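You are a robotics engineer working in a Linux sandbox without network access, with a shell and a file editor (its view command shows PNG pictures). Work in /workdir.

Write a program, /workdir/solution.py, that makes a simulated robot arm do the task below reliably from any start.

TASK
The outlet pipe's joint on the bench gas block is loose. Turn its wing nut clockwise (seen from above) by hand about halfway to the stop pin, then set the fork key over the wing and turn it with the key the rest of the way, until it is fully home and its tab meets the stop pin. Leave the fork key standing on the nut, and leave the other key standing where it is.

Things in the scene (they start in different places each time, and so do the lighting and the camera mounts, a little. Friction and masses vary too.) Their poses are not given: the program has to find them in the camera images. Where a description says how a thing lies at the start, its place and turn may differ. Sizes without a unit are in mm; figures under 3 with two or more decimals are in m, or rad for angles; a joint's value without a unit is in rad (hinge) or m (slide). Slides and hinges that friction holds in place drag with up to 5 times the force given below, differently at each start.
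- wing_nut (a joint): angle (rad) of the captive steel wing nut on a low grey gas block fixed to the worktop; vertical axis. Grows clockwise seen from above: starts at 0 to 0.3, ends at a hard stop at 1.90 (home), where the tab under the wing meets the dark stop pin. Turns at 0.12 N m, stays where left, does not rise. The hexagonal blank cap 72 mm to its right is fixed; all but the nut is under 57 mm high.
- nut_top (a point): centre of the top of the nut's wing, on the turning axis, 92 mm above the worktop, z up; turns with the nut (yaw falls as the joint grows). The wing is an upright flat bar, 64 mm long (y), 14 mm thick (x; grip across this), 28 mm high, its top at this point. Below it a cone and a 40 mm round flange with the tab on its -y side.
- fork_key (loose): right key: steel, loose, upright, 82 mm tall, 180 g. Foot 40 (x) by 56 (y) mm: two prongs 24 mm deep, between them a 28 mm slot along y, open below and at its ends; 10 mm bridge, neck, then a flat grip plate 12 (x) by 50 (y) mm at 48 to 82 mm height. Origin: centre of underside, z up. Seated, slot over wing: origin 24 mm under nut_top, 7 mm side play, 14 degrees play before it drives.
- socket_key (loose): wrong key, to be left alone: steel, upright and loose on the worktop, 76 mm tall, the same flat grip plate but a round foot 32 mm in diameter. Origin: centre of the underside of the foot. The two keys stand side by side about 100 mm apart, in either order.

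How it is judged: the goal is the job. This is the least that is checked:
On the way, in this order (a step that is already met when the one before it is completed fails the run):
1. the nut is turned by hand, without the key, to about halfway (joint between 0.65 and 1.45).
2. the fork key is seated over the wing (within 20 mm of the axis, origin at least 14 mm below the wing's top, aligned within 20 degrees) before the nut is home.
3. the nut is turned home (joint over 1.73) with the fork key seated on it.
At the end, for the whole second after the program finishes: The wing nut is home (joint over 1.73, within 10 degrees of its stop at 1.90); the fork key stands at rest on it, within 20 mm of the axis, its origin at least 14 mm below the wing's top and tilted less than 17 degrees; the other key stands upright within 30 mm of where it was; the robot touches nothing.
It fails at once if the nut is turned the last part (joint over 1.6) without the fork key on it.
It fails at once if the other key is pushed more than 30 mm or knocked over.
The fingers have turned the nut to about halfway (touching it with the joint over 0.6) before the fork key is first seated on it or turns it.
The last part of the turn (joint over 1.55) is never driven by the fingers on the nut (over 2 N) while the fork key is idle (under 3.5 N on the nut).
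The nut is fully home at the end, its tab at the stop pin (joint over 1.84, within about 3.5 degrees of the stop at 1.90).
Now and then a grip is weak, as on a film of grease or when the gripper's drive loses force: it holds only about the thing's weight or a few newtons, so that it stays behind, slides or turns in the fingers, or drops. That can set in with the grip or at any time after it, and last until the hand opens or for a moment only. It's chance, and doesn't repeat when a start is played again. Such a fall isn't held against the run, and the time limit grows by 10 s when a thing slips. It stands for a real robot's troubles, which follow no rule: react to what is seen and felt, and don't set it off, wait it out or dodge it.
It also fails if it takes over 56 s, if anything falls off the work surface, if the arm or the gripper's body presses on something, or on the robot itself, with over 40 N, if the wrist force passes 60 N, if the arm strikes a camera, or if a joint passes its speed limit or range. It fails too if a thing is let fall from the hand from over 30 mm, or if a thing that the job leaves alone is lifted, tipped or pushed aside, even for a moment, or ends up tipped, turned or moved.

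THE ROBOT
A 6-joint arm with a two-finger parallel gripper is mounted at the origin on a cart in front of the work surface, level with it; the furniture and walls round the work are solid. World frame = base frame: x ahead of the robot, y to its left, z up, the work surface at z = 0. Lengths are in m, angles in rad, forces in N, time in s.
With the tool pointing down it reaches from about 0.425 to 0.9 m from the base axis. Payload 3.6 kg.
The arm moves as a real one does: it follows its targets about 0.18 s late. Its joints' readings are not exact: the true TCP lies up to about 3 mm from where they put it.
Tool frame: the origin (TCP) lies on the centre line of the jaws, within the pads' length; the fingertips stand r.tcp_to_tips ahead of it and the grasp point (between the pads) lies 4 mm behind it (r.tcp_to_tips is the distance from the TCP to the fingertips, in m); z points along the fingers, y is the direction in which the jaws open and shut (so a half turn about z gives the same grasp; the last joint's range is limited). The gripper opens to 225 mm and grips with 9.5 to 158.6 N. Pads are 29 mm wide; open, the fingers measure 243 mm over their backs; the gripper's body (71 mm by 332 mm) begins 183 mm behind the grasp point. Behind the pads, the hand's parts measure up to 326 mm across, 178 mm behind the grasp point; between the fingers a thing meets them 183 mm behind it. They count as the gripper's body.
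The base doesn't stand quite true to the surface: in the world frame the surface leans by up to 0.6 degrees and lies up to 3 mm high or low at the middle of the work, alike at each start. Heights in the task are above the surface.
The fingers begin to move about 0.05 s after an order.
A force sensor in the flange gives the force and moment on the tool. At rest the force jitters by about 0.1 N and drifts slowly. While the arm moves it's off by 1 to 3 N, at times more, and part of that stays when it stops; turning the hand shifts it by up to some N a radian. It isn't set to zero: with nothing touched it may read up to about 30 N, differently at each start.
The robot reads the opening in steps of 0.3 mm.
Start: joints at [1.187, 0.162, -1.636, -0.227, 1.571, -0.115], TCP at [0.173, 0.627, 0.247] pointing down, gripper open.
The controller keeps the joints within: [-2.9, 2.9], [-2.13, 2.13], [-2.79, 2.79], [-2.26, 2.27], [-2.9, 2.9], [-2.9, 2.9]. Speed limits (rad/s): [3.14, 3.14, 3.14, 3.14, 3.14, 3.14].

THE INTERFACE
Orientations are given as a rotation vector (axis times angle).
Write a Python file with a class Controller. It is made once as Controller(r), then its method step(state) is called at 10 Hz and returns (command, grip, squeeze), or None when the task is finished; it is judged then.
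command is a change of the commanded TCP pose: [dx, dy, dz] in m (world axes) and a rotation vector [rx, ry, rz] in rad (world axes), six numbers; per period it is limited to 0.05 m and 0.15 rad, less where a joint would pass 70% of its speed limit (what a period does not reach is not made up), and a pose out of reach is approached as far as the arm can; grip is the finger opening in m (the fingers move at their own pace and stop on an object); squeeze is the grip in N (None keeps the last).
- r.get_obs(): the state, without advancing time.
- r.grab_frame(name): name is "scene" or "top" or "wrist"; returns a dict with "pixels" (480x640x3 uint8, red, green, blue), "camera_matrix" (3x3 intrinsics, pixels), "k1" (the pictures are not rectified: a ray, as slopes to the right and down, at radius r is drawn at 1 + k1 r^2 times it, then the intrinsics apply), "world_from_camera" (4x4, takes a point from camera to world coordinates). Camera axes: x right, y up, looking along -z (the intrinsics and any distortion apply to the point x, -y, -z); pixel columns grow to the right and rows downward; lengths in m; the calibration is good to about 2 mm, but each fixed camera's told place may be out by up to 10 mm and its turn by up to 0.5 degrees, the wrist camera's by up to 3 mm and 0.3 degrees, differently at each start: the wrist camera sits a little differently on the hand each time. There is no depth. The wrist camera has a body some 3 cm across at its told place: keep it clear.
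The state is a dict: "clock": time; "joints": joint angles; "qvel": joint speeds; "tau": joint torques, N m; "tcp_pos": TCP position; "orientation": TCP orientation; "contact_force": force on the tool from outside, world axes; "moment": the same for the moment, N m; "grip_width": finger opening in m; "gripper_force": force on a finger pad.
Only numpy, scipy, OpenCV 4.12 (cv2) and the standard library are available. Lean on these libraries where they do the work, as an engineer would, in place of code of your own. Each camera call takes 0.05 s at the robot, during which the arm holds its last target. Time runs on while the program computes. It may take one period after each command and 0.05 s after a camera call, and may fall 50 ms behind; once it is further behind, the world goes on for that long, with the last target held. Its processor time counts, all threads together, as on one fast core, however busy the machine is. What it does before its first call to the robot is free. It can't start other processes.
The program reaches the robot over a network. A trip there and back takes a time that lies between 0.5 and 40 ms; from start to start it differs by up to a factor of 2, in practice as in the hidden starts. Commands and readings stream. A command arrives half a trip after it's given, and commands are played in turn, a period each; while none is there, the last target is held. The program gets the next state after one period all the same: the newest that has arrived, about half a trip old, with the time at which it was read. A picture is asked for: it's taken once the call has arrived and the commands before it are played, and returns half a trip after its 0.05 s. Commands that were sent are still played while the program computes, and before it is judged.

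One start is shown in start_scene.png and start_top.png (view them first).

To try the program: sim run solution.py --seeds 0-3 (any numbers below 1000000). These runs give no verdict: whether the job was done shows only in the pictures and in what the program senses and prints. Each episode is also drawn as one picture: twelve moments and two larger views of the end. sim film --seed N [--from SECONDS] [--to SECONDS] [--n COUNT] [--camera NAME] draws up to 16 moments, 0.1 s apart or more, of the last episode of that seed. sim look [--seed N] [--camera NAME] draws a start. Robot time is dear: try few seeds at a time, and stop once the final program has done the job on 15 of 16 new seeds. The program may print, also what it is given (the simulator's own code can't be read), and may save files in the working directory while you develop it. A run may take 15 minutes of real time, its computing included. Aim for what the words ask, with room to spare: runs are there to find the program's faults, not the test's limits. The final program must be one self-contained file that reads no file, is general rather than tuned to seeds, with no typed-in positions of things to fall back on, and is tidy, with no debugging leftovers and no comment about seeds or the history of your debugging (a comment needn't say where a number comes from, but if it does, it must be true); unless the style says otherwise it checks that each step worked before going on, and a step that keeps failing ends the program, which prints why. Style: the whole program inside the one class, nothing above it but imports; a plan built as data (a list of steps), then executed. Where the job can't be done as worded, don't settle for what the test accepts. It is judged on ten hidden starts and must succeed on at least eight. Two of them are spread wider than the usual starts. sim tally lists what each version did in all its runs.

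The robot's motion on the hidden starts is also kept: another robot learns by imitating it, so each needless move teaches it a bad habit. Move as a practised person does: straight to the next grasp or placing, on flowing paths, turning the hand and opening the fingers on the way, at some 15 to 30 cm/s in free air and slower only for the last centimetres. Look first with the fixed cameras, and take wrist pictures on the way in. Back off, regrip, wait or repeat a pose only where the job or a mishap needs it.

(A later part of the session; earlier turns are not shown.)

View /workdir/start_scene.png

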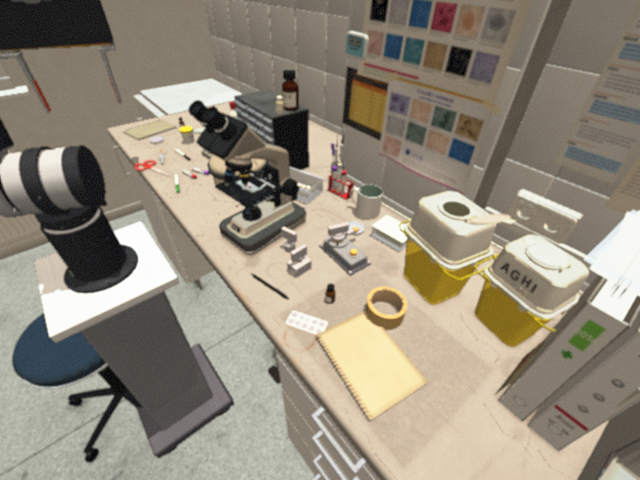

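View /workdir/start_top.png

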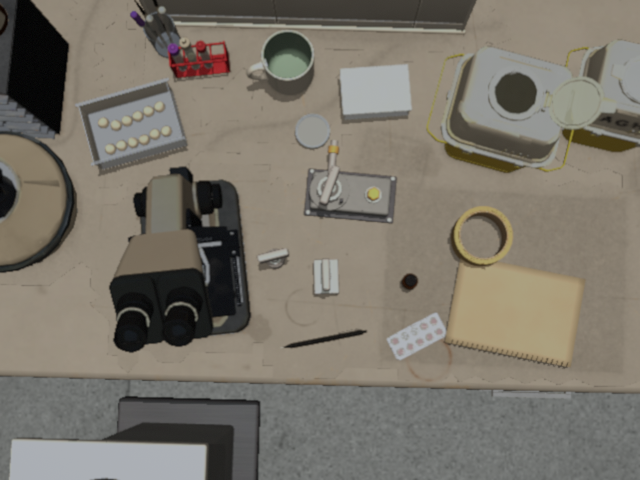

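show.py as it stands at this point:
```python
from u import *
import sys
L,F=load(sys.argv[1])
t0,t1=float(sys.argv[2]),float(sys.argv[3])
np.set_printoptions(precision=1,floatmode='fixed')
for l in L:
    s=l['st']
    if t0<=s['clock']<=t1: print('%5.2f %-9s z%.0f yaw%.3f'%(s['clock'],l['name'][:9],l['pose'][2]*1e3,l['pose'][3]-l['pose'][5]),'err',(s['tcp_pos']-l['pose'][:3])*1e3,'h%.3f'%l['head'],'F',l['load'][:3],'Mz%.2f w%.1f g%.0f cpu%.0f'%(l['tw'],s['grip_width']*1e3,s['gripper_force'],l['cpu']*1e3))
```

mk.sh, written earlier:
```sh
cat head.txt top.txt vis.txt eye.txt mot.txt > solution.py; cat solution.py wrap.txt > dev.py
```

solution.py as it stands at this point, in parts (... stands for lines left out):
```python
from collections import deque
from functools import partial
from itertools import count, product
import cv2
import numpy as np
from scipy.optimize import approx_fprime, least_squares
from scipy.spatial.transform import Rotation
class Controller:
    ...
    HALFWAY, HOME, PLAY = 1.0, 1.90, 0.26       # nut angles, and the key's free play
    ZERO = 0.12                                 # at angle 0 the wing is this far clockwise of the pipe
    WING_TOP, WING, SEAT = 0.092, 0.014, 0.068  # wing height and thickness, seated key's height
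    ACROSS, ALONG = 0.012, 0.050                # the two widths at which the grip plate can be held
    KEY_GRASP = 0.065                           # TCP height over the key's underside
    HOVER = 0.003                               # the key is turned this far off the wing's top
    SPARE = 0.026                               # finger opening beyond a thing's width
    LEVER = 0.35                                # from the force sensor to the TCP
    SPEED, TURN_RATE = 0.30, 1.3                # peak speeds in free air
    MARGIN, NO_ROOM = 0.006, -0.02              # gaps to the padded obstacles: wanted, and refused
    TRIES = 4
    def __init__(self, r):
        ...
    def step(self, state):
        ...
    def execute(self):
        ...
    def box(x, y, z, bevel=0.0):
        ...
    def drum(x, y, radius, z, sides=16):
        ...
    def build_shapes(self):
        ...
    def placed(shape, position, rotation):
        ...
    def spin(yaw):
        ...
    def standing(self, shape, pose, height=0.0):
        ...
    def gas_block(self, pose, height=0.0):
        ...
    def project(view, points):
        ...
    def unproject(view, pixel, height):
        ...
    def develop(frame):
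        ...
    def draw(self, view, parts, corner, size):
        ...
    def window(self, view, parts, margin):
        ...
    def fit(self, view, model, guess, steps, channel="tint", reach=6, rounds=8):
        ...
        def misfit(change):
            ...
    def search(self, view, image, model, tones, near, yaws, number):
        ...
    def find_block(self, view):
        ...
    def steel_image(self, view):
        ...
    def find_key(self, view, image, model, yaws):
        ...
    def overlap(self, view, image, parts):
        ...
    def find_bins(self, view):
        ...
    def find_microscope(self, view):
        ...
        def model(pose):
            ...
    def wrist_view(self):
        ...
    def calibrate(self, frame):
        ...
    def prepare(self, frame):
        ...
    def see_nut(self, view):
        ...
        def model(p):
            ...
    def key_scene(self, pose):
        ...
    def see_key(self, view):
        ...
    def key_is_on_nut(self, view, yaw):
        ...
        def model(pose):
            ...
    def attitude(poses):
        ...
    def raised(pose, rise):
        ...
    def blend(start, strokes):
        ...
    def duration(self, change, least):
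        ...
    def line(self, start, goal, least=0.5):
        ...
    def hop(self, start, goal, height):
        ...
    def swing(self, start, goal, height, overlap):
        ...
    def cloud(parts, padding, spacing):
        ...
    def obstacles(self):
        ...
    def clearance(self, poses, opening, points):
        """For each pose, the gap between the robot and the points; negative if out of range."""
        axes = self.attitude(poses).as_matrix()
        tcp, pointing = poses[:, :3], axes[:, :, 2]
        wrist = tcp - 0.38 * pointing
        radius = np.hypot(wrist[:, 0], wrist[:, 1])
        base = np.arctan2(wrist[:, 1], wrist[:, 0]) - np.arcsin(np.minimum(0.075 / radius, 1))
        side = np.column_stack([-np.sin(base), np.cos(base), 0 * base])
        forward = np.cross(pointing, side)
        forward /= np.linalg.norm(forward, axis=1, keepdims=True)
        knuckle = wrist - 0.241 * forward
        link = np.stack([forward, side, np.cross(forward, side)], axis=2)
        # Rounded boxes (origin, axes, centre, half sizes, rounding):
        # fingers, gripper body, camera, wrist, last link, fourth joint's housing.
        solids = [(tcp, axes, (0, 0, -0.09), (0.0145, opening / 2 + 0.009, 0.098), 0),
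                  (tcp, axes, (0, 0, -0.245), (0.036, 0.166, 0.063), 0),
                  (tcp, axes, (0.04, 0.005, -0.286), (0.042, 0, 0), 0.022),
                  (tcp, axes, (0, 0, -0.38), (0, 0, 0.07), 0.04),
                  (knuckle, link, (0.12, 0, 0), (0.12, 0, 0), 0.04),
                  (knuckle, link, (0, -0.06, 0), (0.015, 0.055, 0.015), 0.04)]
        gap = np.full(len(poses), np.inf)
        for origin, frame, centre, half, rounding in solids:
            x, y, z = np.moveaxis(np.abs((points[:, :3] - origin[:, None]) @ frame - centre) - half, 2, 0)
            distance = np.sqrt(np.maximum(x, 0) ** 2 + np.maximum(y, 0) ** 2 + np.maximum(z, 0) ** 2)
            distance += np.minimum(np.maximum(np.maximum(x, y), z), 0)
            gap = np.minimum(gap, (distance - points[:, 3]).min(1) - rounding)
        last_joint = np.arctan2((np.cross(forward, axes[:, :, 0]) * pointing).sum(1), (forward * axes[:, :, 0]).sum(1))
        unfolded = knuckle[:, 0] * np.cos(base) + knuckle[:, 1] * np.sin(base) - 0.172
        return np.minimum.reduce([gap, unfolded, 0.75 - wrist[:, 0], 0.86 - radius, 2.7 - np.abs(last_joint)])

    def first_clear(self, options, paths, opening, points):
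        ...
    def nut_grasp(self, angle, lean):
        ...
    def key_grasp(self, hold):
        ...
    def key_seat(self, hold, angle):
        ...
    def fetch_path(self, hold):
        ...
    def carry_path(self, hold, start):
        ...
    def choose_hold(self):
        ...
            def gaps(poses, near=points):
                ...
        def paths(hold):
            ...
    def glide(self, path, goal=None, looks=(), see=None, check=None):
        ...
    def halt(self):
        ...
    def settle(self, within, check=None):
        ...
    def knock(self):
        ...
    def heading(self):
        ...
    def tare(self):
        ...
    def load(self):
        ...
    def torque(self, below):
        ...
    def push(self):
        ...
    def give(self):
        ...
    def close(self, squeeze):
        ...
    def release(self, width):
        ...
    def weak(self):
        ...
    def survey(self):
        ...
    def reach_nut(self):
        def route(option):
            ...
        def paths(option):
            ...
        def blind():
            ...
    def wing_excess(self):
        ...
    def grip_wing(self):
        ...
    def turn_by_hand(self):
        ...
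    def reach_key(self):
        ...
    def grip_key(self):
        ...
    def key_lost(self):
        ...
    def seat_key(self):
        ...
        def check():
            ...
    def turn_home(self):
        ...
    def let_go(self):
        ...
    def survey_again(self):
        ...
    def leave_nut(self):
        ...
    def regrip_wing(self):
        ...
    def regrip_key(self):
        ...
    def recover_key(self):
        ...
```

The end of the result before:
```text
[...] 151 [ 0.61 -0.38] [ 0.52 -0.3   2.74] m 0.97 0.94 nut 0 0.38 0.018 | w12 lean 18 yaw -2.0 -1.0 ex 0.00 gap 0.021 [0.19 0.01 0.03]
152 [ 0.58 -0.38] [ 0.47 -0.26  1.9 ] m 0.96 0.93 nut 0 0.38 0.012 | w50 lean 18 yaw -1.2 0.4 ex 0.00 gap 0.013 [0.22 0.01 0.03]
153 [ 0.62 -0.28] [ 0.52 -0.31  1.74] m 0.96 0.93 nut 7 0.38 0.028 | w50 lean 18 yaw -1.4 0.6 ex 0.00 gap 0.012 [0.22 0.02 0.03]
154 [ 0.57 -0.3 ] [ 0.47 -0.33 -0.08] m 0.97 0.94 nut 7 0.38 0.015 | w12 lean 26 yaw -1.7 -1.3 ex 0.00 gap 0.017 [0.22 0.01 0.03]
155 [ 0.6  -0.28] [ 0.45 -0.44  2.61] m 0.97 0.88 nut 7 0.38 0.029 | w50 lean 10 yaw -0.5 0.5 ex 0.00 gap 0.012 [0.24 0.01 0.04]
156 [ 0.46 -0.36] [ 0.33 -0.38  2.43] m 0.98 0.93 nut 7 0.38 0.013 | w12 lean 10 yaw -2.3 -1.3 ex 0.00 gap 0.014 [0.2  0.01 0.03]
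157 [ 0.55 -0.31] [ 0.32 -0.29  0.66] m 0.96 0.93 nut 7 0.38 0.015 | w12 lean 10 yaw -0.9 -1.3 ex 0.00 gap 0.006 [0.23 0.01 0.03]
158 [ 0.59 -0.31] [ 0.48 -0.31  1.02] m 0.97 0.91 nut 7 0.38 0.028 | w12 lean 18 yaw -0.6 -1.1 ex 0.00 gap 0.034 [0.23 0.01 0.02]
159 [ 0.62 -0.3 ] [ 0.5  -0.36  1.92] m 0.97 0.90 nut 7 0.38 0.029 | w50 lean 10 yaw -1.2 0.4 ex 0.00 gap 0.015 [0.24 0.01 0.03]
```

```bash
cd /workdir; sed -i 's/0.86 - radius/0.89 - radius/' mot.txt; sh mk.sh; sim run dev.py --seeds 2-4 | tee o.txt; python show.py $(grep LOG o.txt|head -1|awk '{print $2}') 6.5 30 | grep -v reach_key
```

```text
seed 2: ran (19.3 s, 0.13 s of it while the program computed)
  peaks (forces smoothed over 0.04 s; joint_speed as a share of its limit): {'wrist_N': 8.81, 'joint_speed': 0.39}
  printed:
    LOG 3640
    pads [ 0.0019 -0.0003  0.0004] 0.9526663624302021
    survey [ 0.5561 -0.3595 -0.2072  0.15  ] [ 0.4193 -0.3196  1.6013] [ 0.2903 -0.3453  2.6189] [ 0.4586 -0.1305  0.1343] 0.9720090884865649 0.9220194194555168
    nut option (np.float64(0.12217304763960307), 0.38, 1.1) 0.03490676179696991
    nut 5.025 [ 0.5457 -0.3624 -0.198   0.2262 -0.0002] 0.9325355949503613
    nut 5.7917 [ 0.5456 -0.3623 -0.1976  0.2235 -0.0006] 0.9202468025377244
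    turned [ 0.5456 -0.3623 -0.1976  1.    ] 0.0
    hold {'grip': np.float64(-3.141592653589793), 'lean': np.float64(0.17453292519943295), 'seat': 1.5707963267948966, 'width': 0.05, 'extra': 0, 'cost': np.float64(2.203632501921255)} 0.01781613425186101
    key 9.7583 [ 0.4088 -0.3224  1.6013] [ 0.409  -0.3241  1.6168] 0.8883551027002531
    key 10.125 [ 0.409  -0.3241  1.6168] [ 0.4092 -0.3239  1.6007] 0.8959058042819426
    home 0.005217760150399542 0.7135651543215933 0.2156082156602156
    on nut [ 0.0028  0.0006 -0.0195] 1426 0.9971949509116409
    Done: the nut is at its stop, with the fork key standing on it.
seed 3: ran (18.68 s, 0.13 s of it while the program computed)
  peaks (forces smoothed over 0.04 s; joint_speed as a share of its limit): {'wrist_N': 13.48, 'joint_speed': 0.39}
  printed:
    LOG 3705
    pads [-0.0002  0.0004  0.0021] 0.9666149059715791
    survey [ 0.5792 -0.3199  0.0378  0.15  ] [ 0.4703 -0.486   2.9465] [ 0.4239 -0.2991 -0.1467] [ 0.4521 -0.141   0.1317] 0.9750897298275243 0.9248053266096531
    nut option (np.float64(0.12217304763960307), 0.38, 1.1) 0.03163857159289627
    nut 4.9167 [ 0.577  -0.3096  0.0469  0.1832 -0.0012] 0.9153480604314561
    nut 5.6833 [ 0.5766 -0.3107  0.0511  0.1618 -0.0016] 0.9010524061985575
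    turned [ 0.5766 -0.3107  0.0511  1.    ] 0.0
    hold {'grip': np.float64(-4.71238898038469), 'lean': np.float64(0.17453292519943295), 'seat': 0.0, 'width': 0.012, 'extra': 0, 'cost': np.float64(1.0677625925075542)} 0.01114091318054703
    key 10.15 [ 0.4676 -0.4767  2.9465] [ 0.4689 -0.4775  2.9493] 0.8991252441855795
    key 10.5167 [ 0.4689 -0.4775  2.9493] [ 0.4682 -0.4781  2.9518] 0.9011187670876499
    home -0.01707466858153195 0.902782188906292 0.292451778392646
    on nut [0.002  0.0005 0.0004] 1223 0.9942763695829926
    Done: the nut is at its stop, with the fork key standing on it.
seed 4: ran (13.35 s, 0.15 s of it while the program computed)
  peaks (forces smoothed over 0.04 s; joint_speed as a share of its limit): {'wrist_N': 7.78, 'joint_speed': 0.39}
  printed:
    LOG 3761
    pads [-0.0008  0.0001 -0.0013] 0.962847107818815
    survey [ 0.604  -0.2991 -0.2226  0.15  ] [ 0.3892 -0.3471  0.2728] [ 0.4335 -0.2819  0.1555] [ 0.4451 -0.1325  0.134 ] 0.9703277280019649 0.9236385609423536
    nut option (np.float64(0.12217304763960307), 0.38, 1.1) 0.04399481865766756
    nut 4.7333 [ 0.6118 -0.2997 -0.1994  0.2341 -0.0034] 0.9460545375642481
    nut 5.5 [ 0.6108 -0.3002 -0.1979  0.2454 -0.0033] 0.9520465825291492
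    turned [ 0.6108 -0.3002 -0.1979  1.    ] 0.0
    hold {'grip': np.float64(-1.5707963267948966), 'lean': np.float64(0.5934119456780721), 'seat': 0.0, 'width': 0.012, 'extra': 0, 'cost': np.float64(1.498761477462947)} 0.008075638098300579
    key 9.6667 [ 0.396  -0.3483  0.2728] [ 0.3974 -0.3512  0.2838] 0.9047317022954938
    key 10.0333 [ 0.3974 -0.3512  0.2838] [ 0.3971 -0.35    0.2855] 0.9234980377650632
    11.9 s, seat the key: the key slipped from the fingers
    Giving up at 'seat the key': the key slipped from the fingers
seed 2 drawn, picture: /workdir/pics/film_16_2.png
seed 3 drawn, picture: /workdir/pics/film_16_3.png
seed 4 drawn, picture: /workdir/pics/film_16_4.png
3 run
 6.59 reach_nut z84 yaw-0.539 err [ 1.6 -1.4 24.9] h-0.539 F [ -0.1   1.7 -19.1] Mz0.03 w46.0 g0 cpu0
 6.69 reach_nut z82 yaw-0.539 err [ 1.3 -1.1 16.8] h-0.539 F [ -0.2   1.8 -19.9] Mz0.05 w46.0 g0 cpu0
 6.79 reach_nut z82 yaw-0.539 err [ 0.8 -0.6  9.0] h-0.540 F [ -0.2   1.7 -19.2] Mz0.04 w46.0 g0 cpu0
 6.89 grip_wing z82 yaw-0.539 err [ 0.4 -0.3  4.1] h-0.541 F [ 0.0 -0.0  0.0] Mz-0.00 w46.0 g0 cpu0
 6.99 grip_wing z82 yaw-0.539 err [ 0.2 -0.2  1.9] h-0.541 F [ 0.0  0.0 -0.0] Mz-0.03 w44.6 g0 cpu0
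 7.09 grip_wing z82 yaw-0.539 err [ 0.2 -0.2  1.2] h-0.541 F [-0.0  0.1  0.0] Mz-0.04 w33.5 g0 cpu0
 7.19 grip_wing z82 yaw-0.539 err [ 0.2 -0.2  0.9] h-0.541 F [0.1 0.0 0.3] Mz-0.02 w20.2 g0 cpu0
 7.29 turn_by_h z82 yaw-0.565 err [0.4 0.3 0.8] h-0.541 F [-2.7  0.7  4.1] Mz0.22 w14.1 g26 cpu0
 7.39 turn_by_h z82 yaw-0.637 err [0.4 0.2 0.8] h-0.542 F [-2.5  0.8  4.0] Mz0.25 w14.1 g26 cpu0
 7.49 turn_by_h z82 yaw-0.741 err [0.4 0.3 0.8] h-0.555 F [-1.6  0.7  3.7] Mz0.38 w14.1 g26 cpu0
 7.59 turn_by_h z82 yaw-0.864 err [0.4 0.3 0.8] h-0.597 F [-0.3  0.6  4.0] Mz0.42 w14.1 g26 cpu0
 7.69 turn_by_h z82 yaw-0.993 err [0.5 0.3 0.9] h-0.671 F [1.8 0.8 1.4] Mz0.46 w14.1 g26 cpu1
 7.79 turn_by_h z82 yaw-1.116 err [0.6 0.2 0.9] h-0.771 F [0.9 2.3 5.1] Mz0.47 w14.1 g26 cpu0
 7.89 turn_by_h z82 yaw-1.220 err [0.5 0.2 0.9] h-0.888 F [1.5 1.9 3.4] Mz0.48 w14.1 g26 cpu0
 7.99 turn_by_h z82 yaw-1.293 err [0.5 0.2 0.9] h-1.009 F [2.0 2.3 0.7] Mz0.47 w14.1 g26 cpu0
 8.09 turn_by_h z82 yaw-1.321 err [0.5 0.3 0.8] h-1.122 F [2.3 2.6 5.5] Mz0.47 w14.1 g26 cpu0
 8.19 turn_by_h z82 yaw-1.321 err [0.6 0.2 0.9] h-1.214 F [2.4 3.0 4.9] Mz0.48 w14.1 g26 cpu0
 8.29 turn_by_h z82 yaw-1.321 err [0.5 0.2 0.9] h-1.274 F [2.8 2.8 3.2] Mz0.46 w14.1 g27 cpu0
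 8.39 turn_by_h z82 yaw-1.321 err [0.6 0.2 0.9] h-1.302 F [2.8 3.0 3.7] Mz0.48 w14.1 g27 cpu1
 8.49 turn_by_h z82 yaw-1.321 err [0.6 0.3 0.9] h-1.313 F [2.5 3.1 4.5] Mz0.49 w14.1 g27 cpu0
 8.59 turn_by_h z82 yaw-1.321 err [0.5 0.2 0.8] h-1.317 F [ 0.8 -0.1  0.0] Mz0.05 w15.8 g0 cpu0
10.93 grip_key  z64 yaw-1.541 err [ 0.4 -0.2  4.1] h-1.537 F [ 0.0 -0.0  0.0] Mz0.00 w75.9 g0 cpu0
11.03 grip_key  z64 yaw-1.541 err [ 0.3 -0.0  2.0] h-1.539 F [0.1 0.1 0.5] Mz0.03 w74.5 g0 cpu0
11.12 grip_key  z64 yaw-1.541 err [0.3 0.0 1.2] h-1.540 F [0.0 0.0 0.6] Mz0.01 w63.4 g0 cpu0
11.22 grip_key  z64 yaw-1.541 err [0.3 0.1 0.9] h-1.540 F [1.9 0.0 1.5] Mz0.01 w50.4 g1 cpu0
11.32 seat_key  z71 yaw-1.541 err [ 0.3  0.0 -5.7] h-1.540 F [-1.1  0.6  4.0] Mz-0.03 w49.9 g16 cpu0
11.43 seat_key  z88 yaw-1.541 err [  0.3  -0.0 -22.7] h-1.541 F [-1.2  0.7  4.6] Mz-0.01 w49.9 g16 cpu0
11.53 seat_key  z111 yaw-1.541 err [ -0.3   1.0 -45.9] h-1.541 F [ 1.2 -0.9 -1.6] Mz0.02 w49.9 g16 cpu1
11.62 seat_key  z137 yaw-1.541 err [ -3.2   4.5 -65.4] h-1.541 F [-0.3  1.0 -7.0] Mz0.01 w49.9 g16 cpu0
11.72 seat_key  z160 yaw-1.525 err [ -3.9   4.3 -72.0] h-1.541 F [ 0.2  0.1 -3.1] Mz-0.00 w49.9 g16 cpu0
11.82 seat_key  z177 yaw-1.487 err [ -6.1   4.2 -67.2] h-1.541 F [ 0.0  0.0 -2.0] Mz0.02 w49.9 g16 cpu0
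11.93 seat_key  z183 yaw-1.429 err [ -9.6   4.4 -50.6] h-1.541 F [ 0.0 -0.0 -0.7] Mz0.03 w49.9 g16 cpu0
12.03 seat_key  z183 yaw-1.353 err [-13.5   4.5 -30.1] h-1.523 F [-0.3 -0.4 -0.3] Mz0.01 w49.9 g16 cpu0
12.12 seat_key  z183 yaw-1.263 err [-16.9   5.5 -16.0] h-1.483 F [ 0.2 -0.2 -3.5] Mz0.01 w49.9 g16 cpu0
12.22 seat_key  z183 yaw-1.160 err [-20.2   6.0  -6.7] h-1.424 F [ 0.0 -0.4  0.8] Mz0.00 w49.9 g16 cpu0
12.32 seat_key  z183 yaw-1.047 err [-23.1   6.7  -3.4] h-1.348 F [-0.1 -0.0 -1.2] Mz-0.00 w49.9 g16 cpu0
12.43 seat_key  z183 yaw-0.926 err [-25.7   7.5  -2.6] h-1.257 F [-0.1 -0.0 -1.6] Mz0.00 w49.9 g16 cpu0
12.53 seat_key  z183 yaw-0.799 err [-27.6   7.9  -2.3] h-1.154 F [-0.0  0.1 -2.4] Mz-0.00 w49.9 g16 cpu0
12.62 seat_key  z183 yaw-0.670 err [-28.9   8.2  -2.3] h-1.041 F [ 0.1 -0.1 -1.2] Mz-0.02 w49.9 g16 cpu0
12.72 seat_key  z183 yaw-0.540 err [-29.7   8.4  -2.4] h-0.920 F [ 0.3 -0.2 -0.7] Mz-0.02 w49.9 g16 cpu1
12.82 seat_key  z183 yaw-0.412 err [-29.9   8.4  -2.4] h-0.795 F [ 0.2  0.0 -1.7] Mz-0.03 w49.9 g16 cpu0
12.93 seat_key  z183 yaw-0.289 err [-29.7   8.3  -2.4] h-0.667 F [ 0.1  0.1 -2.8] Mz-0.03 w49.9 g16 cpu1
13.03 seat_key  z183 yaw-0.172 err [-28.8   8.0  -2.5] h-0.538 F [ 0.4  0.0 -1.5] Mz-0.04 w49.9 g16 cpu0
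13.12 seat_key  z183 yaw-0.065 err [-28.2   8.2  -2.9] h-0.412 F [ 0.5 -0.0 -1.3] Mz-0.06 w49.9 g16 cpu1
13.22 seat_key  z183 yaw0.031 err [-28.0   9.0  -3.9] h-0.291 F [-0.2  0.5 -3.9] Mz-0.04 w49.9 g16 cpu0
13.32 seat_key  z183 yaw0.113 err [-25.9   8.5  -4.2] h-0.177 F [ 0.1  0.2 -3.4] Mz-0.06 w49.9 g16 cpu0
13.43 seat_key  z183 yaw0.178 err [-22.8   7.5  -3.9] h-0.073 F [ 0.2  0.2 -2.8] Mz-0.06 w49.9 g16 cpu0
13.53 seat_key  z181 yaw0.225 err [-19.3   6.5  -2.0] h0.020 F [ 0.2  0.2 -3.1] Mz-0.07 w49.9 g16 cpu0
13.62 seat_key  z177 yaw0.249 err [-15.3   5.3   1.7] h0.098 F [ 0.4  0.2 -2.0] Mz-0.08 w49.9 g16 cpu1
13.72 seat_key  z172 yaw0.253 err [-10.8   4.0   5.9] h0.160 F [-0.1  0.3 -4.1] Mz-0.09 w49.9 g16 cpu0
13.82 seat_key  z166 yaw0.253 err [-6.4  2.1 11.0] h0.202 F [-0.1  0.4 -3.7] Mz-0.06 w49.9 g16 cpu0
13.93 seat_key  z160 yaw0.253 err [-1.9 -0.6 17.0] h0.228 F [ 0.7  0.1 -0.5] Mz-0.09 w49.9 g16 cpu0
14.03 seat_key  z153 yaw0.253 err [-0.2 -1.0 19.2] h0.241 F [ 0.1  0.3 -2.4] Mz-0.09 w49.9 g16 cpu0
14.12 seat_key  z147 yaw0.253 err [ 0.1 -0.4 18.8] h0.247 F [ 0.0  0.4 -2.8] Mz-0.10 w49.9 g16 cpu0
14.22 seat_key  z142 yaw0.253 err [ 0.2 -0.0 17.4] h0.250 F [-0.1  0.3 -3.2] Mz-0.08 w49.9 g16 cpu0
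14.32 seat_key  z138 yaw0.253 err [ 0.2  0.2 14.9] h0.252 F [-0.1  0.2 -3.4] Mz-0.10 w49.9 g16 cpu0
14.43 seat_key  z136 yaw0.253 err [ 0.2  0.3 11.3] h0.252 F [ 0.0  0.3 -3.0] Mz-0.08 w49.9 g16 cpu0
14.53 seat_key  z135 yaw0.253 err [0.2 0.4 6.8] h0.253 F [-0.1  0.2 -3.9] Mz-0.09 w49.9 g16 cpu0
14.62 seat_key  z135 yaw0.253 err [0.1 0.4 3.4] h0.253 F [ 0.0  0.3 -3.1] Mz-0.09 w49.9 g16 cpu0
14.72 turn_home z135 yaw0.228 err [0.1 0.4 1.5] h0.253 F [-0.0  0.0 -0.0] Mz-0.00 w49.9 g16 cpu1
14.82 turn_home z135 yaw0.178 err [0.2 0.3 0.9] h0.253 F [-0.0  0.0  0.1] Mz0.00 w49.6 g36 cpu0
14.93 turn_home z135 yaw0.103 err [0.0 0.4 0.2] h0.249 F [0.1 0.0 0.4] Mz0.02 w49.6 g36 cpu1
15.03 turn_home z135 yaw0.023 err [-0.7  0.9 -1.4] h0.217 F [-0.3 -0.2 -0.3] Mz0.02 w49.6 g36 cpu0
15.12 turn_home z135 yaw-0.057 err [-0.9  2.4 -2.3] h0.165 F [0.2 0.3 0.7] Mz0.01 w49.6 g36 cpu0
15.22 turn_home z135 yaw-0.137 err [-0.7  2.6 -2.4] h0.097 F [0.1 0.1 0.5] Mz0.02 w49.6 g36 cpu0
15.32 turn_home z135 yaw-0.217 err [ 0.0  3.2 -2.3] h0.021 F [4.8 1.4 0.1] Mz0.14 w49.6 g36 cpu0
15.43 turn_home z135 yaw-0.297 err [ 0.4  3.3 -2.2] h-0.056 F [ 5.0  0.4 -1.2] Mz0.46 w49.6 g36 cpu0
15.53 turn_home z135 yaw-0.377 err [ 0.5  3.4 -2.2] h-0.136 F [ 5.6  0.0 -2.3] Mz0.46 w49.6 g36 cpu0
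15.62 turn_home z135 yaw-0.457 err [ 0.6  3.4 -2.2] h-0.215 F [ 6.4 -0.2 -1.7] Mz0.48 w49.6 g36 cpu0
15.72 turn_home z135 yaw-0.537 err [ 0.7  3.4 -2.2] h-0.295 F [ 7.0 -0.4 -1.8] Mz0.48 w49.6 g36 cpu0
15.82 turn_home z135 yaw-0.617 err [ 0.8  3.3 -2.1] h-0.375 F [ 7.6 -0.6 -1.7] Mz0.50 w49.6 g36 cpu0
15.93 turn_home z135 yaw-0.697 err [ 0.9  3.3 -2.0] h-0.455 F [ 8.1 -0.9 -1.5] Mz0.50 w49.6 g36 cpu0
16.02 turn_home z135 yaw-0.770 err [ 0.9  3.3 -2.0] h-0.535 F [ 8.4 -1.1 -1.6] Mz0.51 w49.6 g36 cpu0
16.12 turn_home z135 yaw-0.818 err [ 1.0  3.2 -2.0] h-0.615 F [ 8.6 -1.2 -1.3] Mz0.50 w49.6 g36 cpu0
16.23 turn_home z135 yaw-0.849 err [ 1.3  3.0 -2.0] h-0.691 F [ 7.7 -0.6  2.1] Mz0.47 w49.6 g36 cpu0
16.32 turn_home z135 yaw-0.869 err [ 1.5  2.7 -2.0] h-0.754 F [ 7.0 -0.2  2.0] Mz0.48 w49.6 g36 cpu0
16.43 turn_home z135 yaw-0.882 err [ 1.7  2.5 -2.0] h-0.800 F [6.2 0.2 0.8] Mz0.49 w49.6 g36 cpu0
16.52 turn_home z135 yaw-0.895 err [ 1.9  2.3 -2.0] h-0.832 F [5.6 0.3 0.4] Mz0.50 w49.6 g36 cpu0
16.62 turn_home z135 yaw-0.908 err [ 2.0  2.2 -1.9] h-0.854 F [ 5.3  0.5 -0.1] Mz0.49 w49.6 g36 cpu1
16.73 turn_home z135 yaw-0.921 err [ 2.0  2.0 -1.9] h-0.873 F [5.3 1.2 0.0] Mz0.48 w49.6 g36 cpu0
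16.82 turn_home z135 yaw-0.934 err [ 2.0  1.7 -1.9] h-0.888 F [5.2 1.7 0.6] Mz0.48 w49.6 g36 cpu0
16.93 let_go    z135 yaw-0.872 err [ 2.0  1.6 -1.9] h-0.902 F [5.3 2.1 0.6] Mz0.71 w49.6 g36 cpu0
17.02 let_go    z135 yaw-0.872 err [ 1.8  1.5 -2.0] h-0.912 F [-0.1  0.1  2.1] Mz0.05 w51.2 g0 cpu0
17.12 let_go    z139 yaw-0.872 err [ 1.7  1.4 -6.0] h-0.907 F [-0.1  0.2  1.7] Mz0.08 w62.3 g0 cpu1
17.23 let_go    z149 yaw-0.872 err [  0.9   0.6 -15.8] h-0.887 F [ 0.4 -0.4  2.7] Mz0.10 w73.4 g0 cpu0
17.32 let_go    z163 yaw-0.872 err [ -1.3   1.8 -28.8] h-0.879 F [-0.5  0.4  0.8] Mz0.08 w75.6 g0 cpu0
17.43 let_go    z178 yaw-0.872 err [ -2.5   2.4 -38.3] h-0.875 F [-0.5  0.4 -0.6] Mz0.07 w75.9 g0 cpu0
17.52 let_go    z192 yaw-0.872 err [ -1.4   1.3 -40.0] h-0.874 F [-0.0  0.0  1.9] Mz0.07 w75.9 g0 cpu0
17.62 let_go    z202 yaw-0.872 err [ -0.8   0.8 -36.3] h-0.873 F [ 0.0 -0.1  3.5] Mz0.07 w75.9 g0 cpu0
17.73 let_go    z205 yaw-0.872 err [ -0.6   0.6 -26.4] h-0.873 F [-0.1  0.2  2.1] Mz0.08 w75.9 g0 cpu0
17.82 let_go    z205 yaw-0.872 err [ -0.5   0.5 -14.3] h-0.873 F [ 0.0 -0.0  3.6] Mz0.09 w75.9 g0 cpu0
17.93 -         z205 yaw-0.872 err [-0.3  0.3 -5.8] h-0.873 F [-0.1 -0.0  3.6] Mz0.08 w75.9 g0 cpu27
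```

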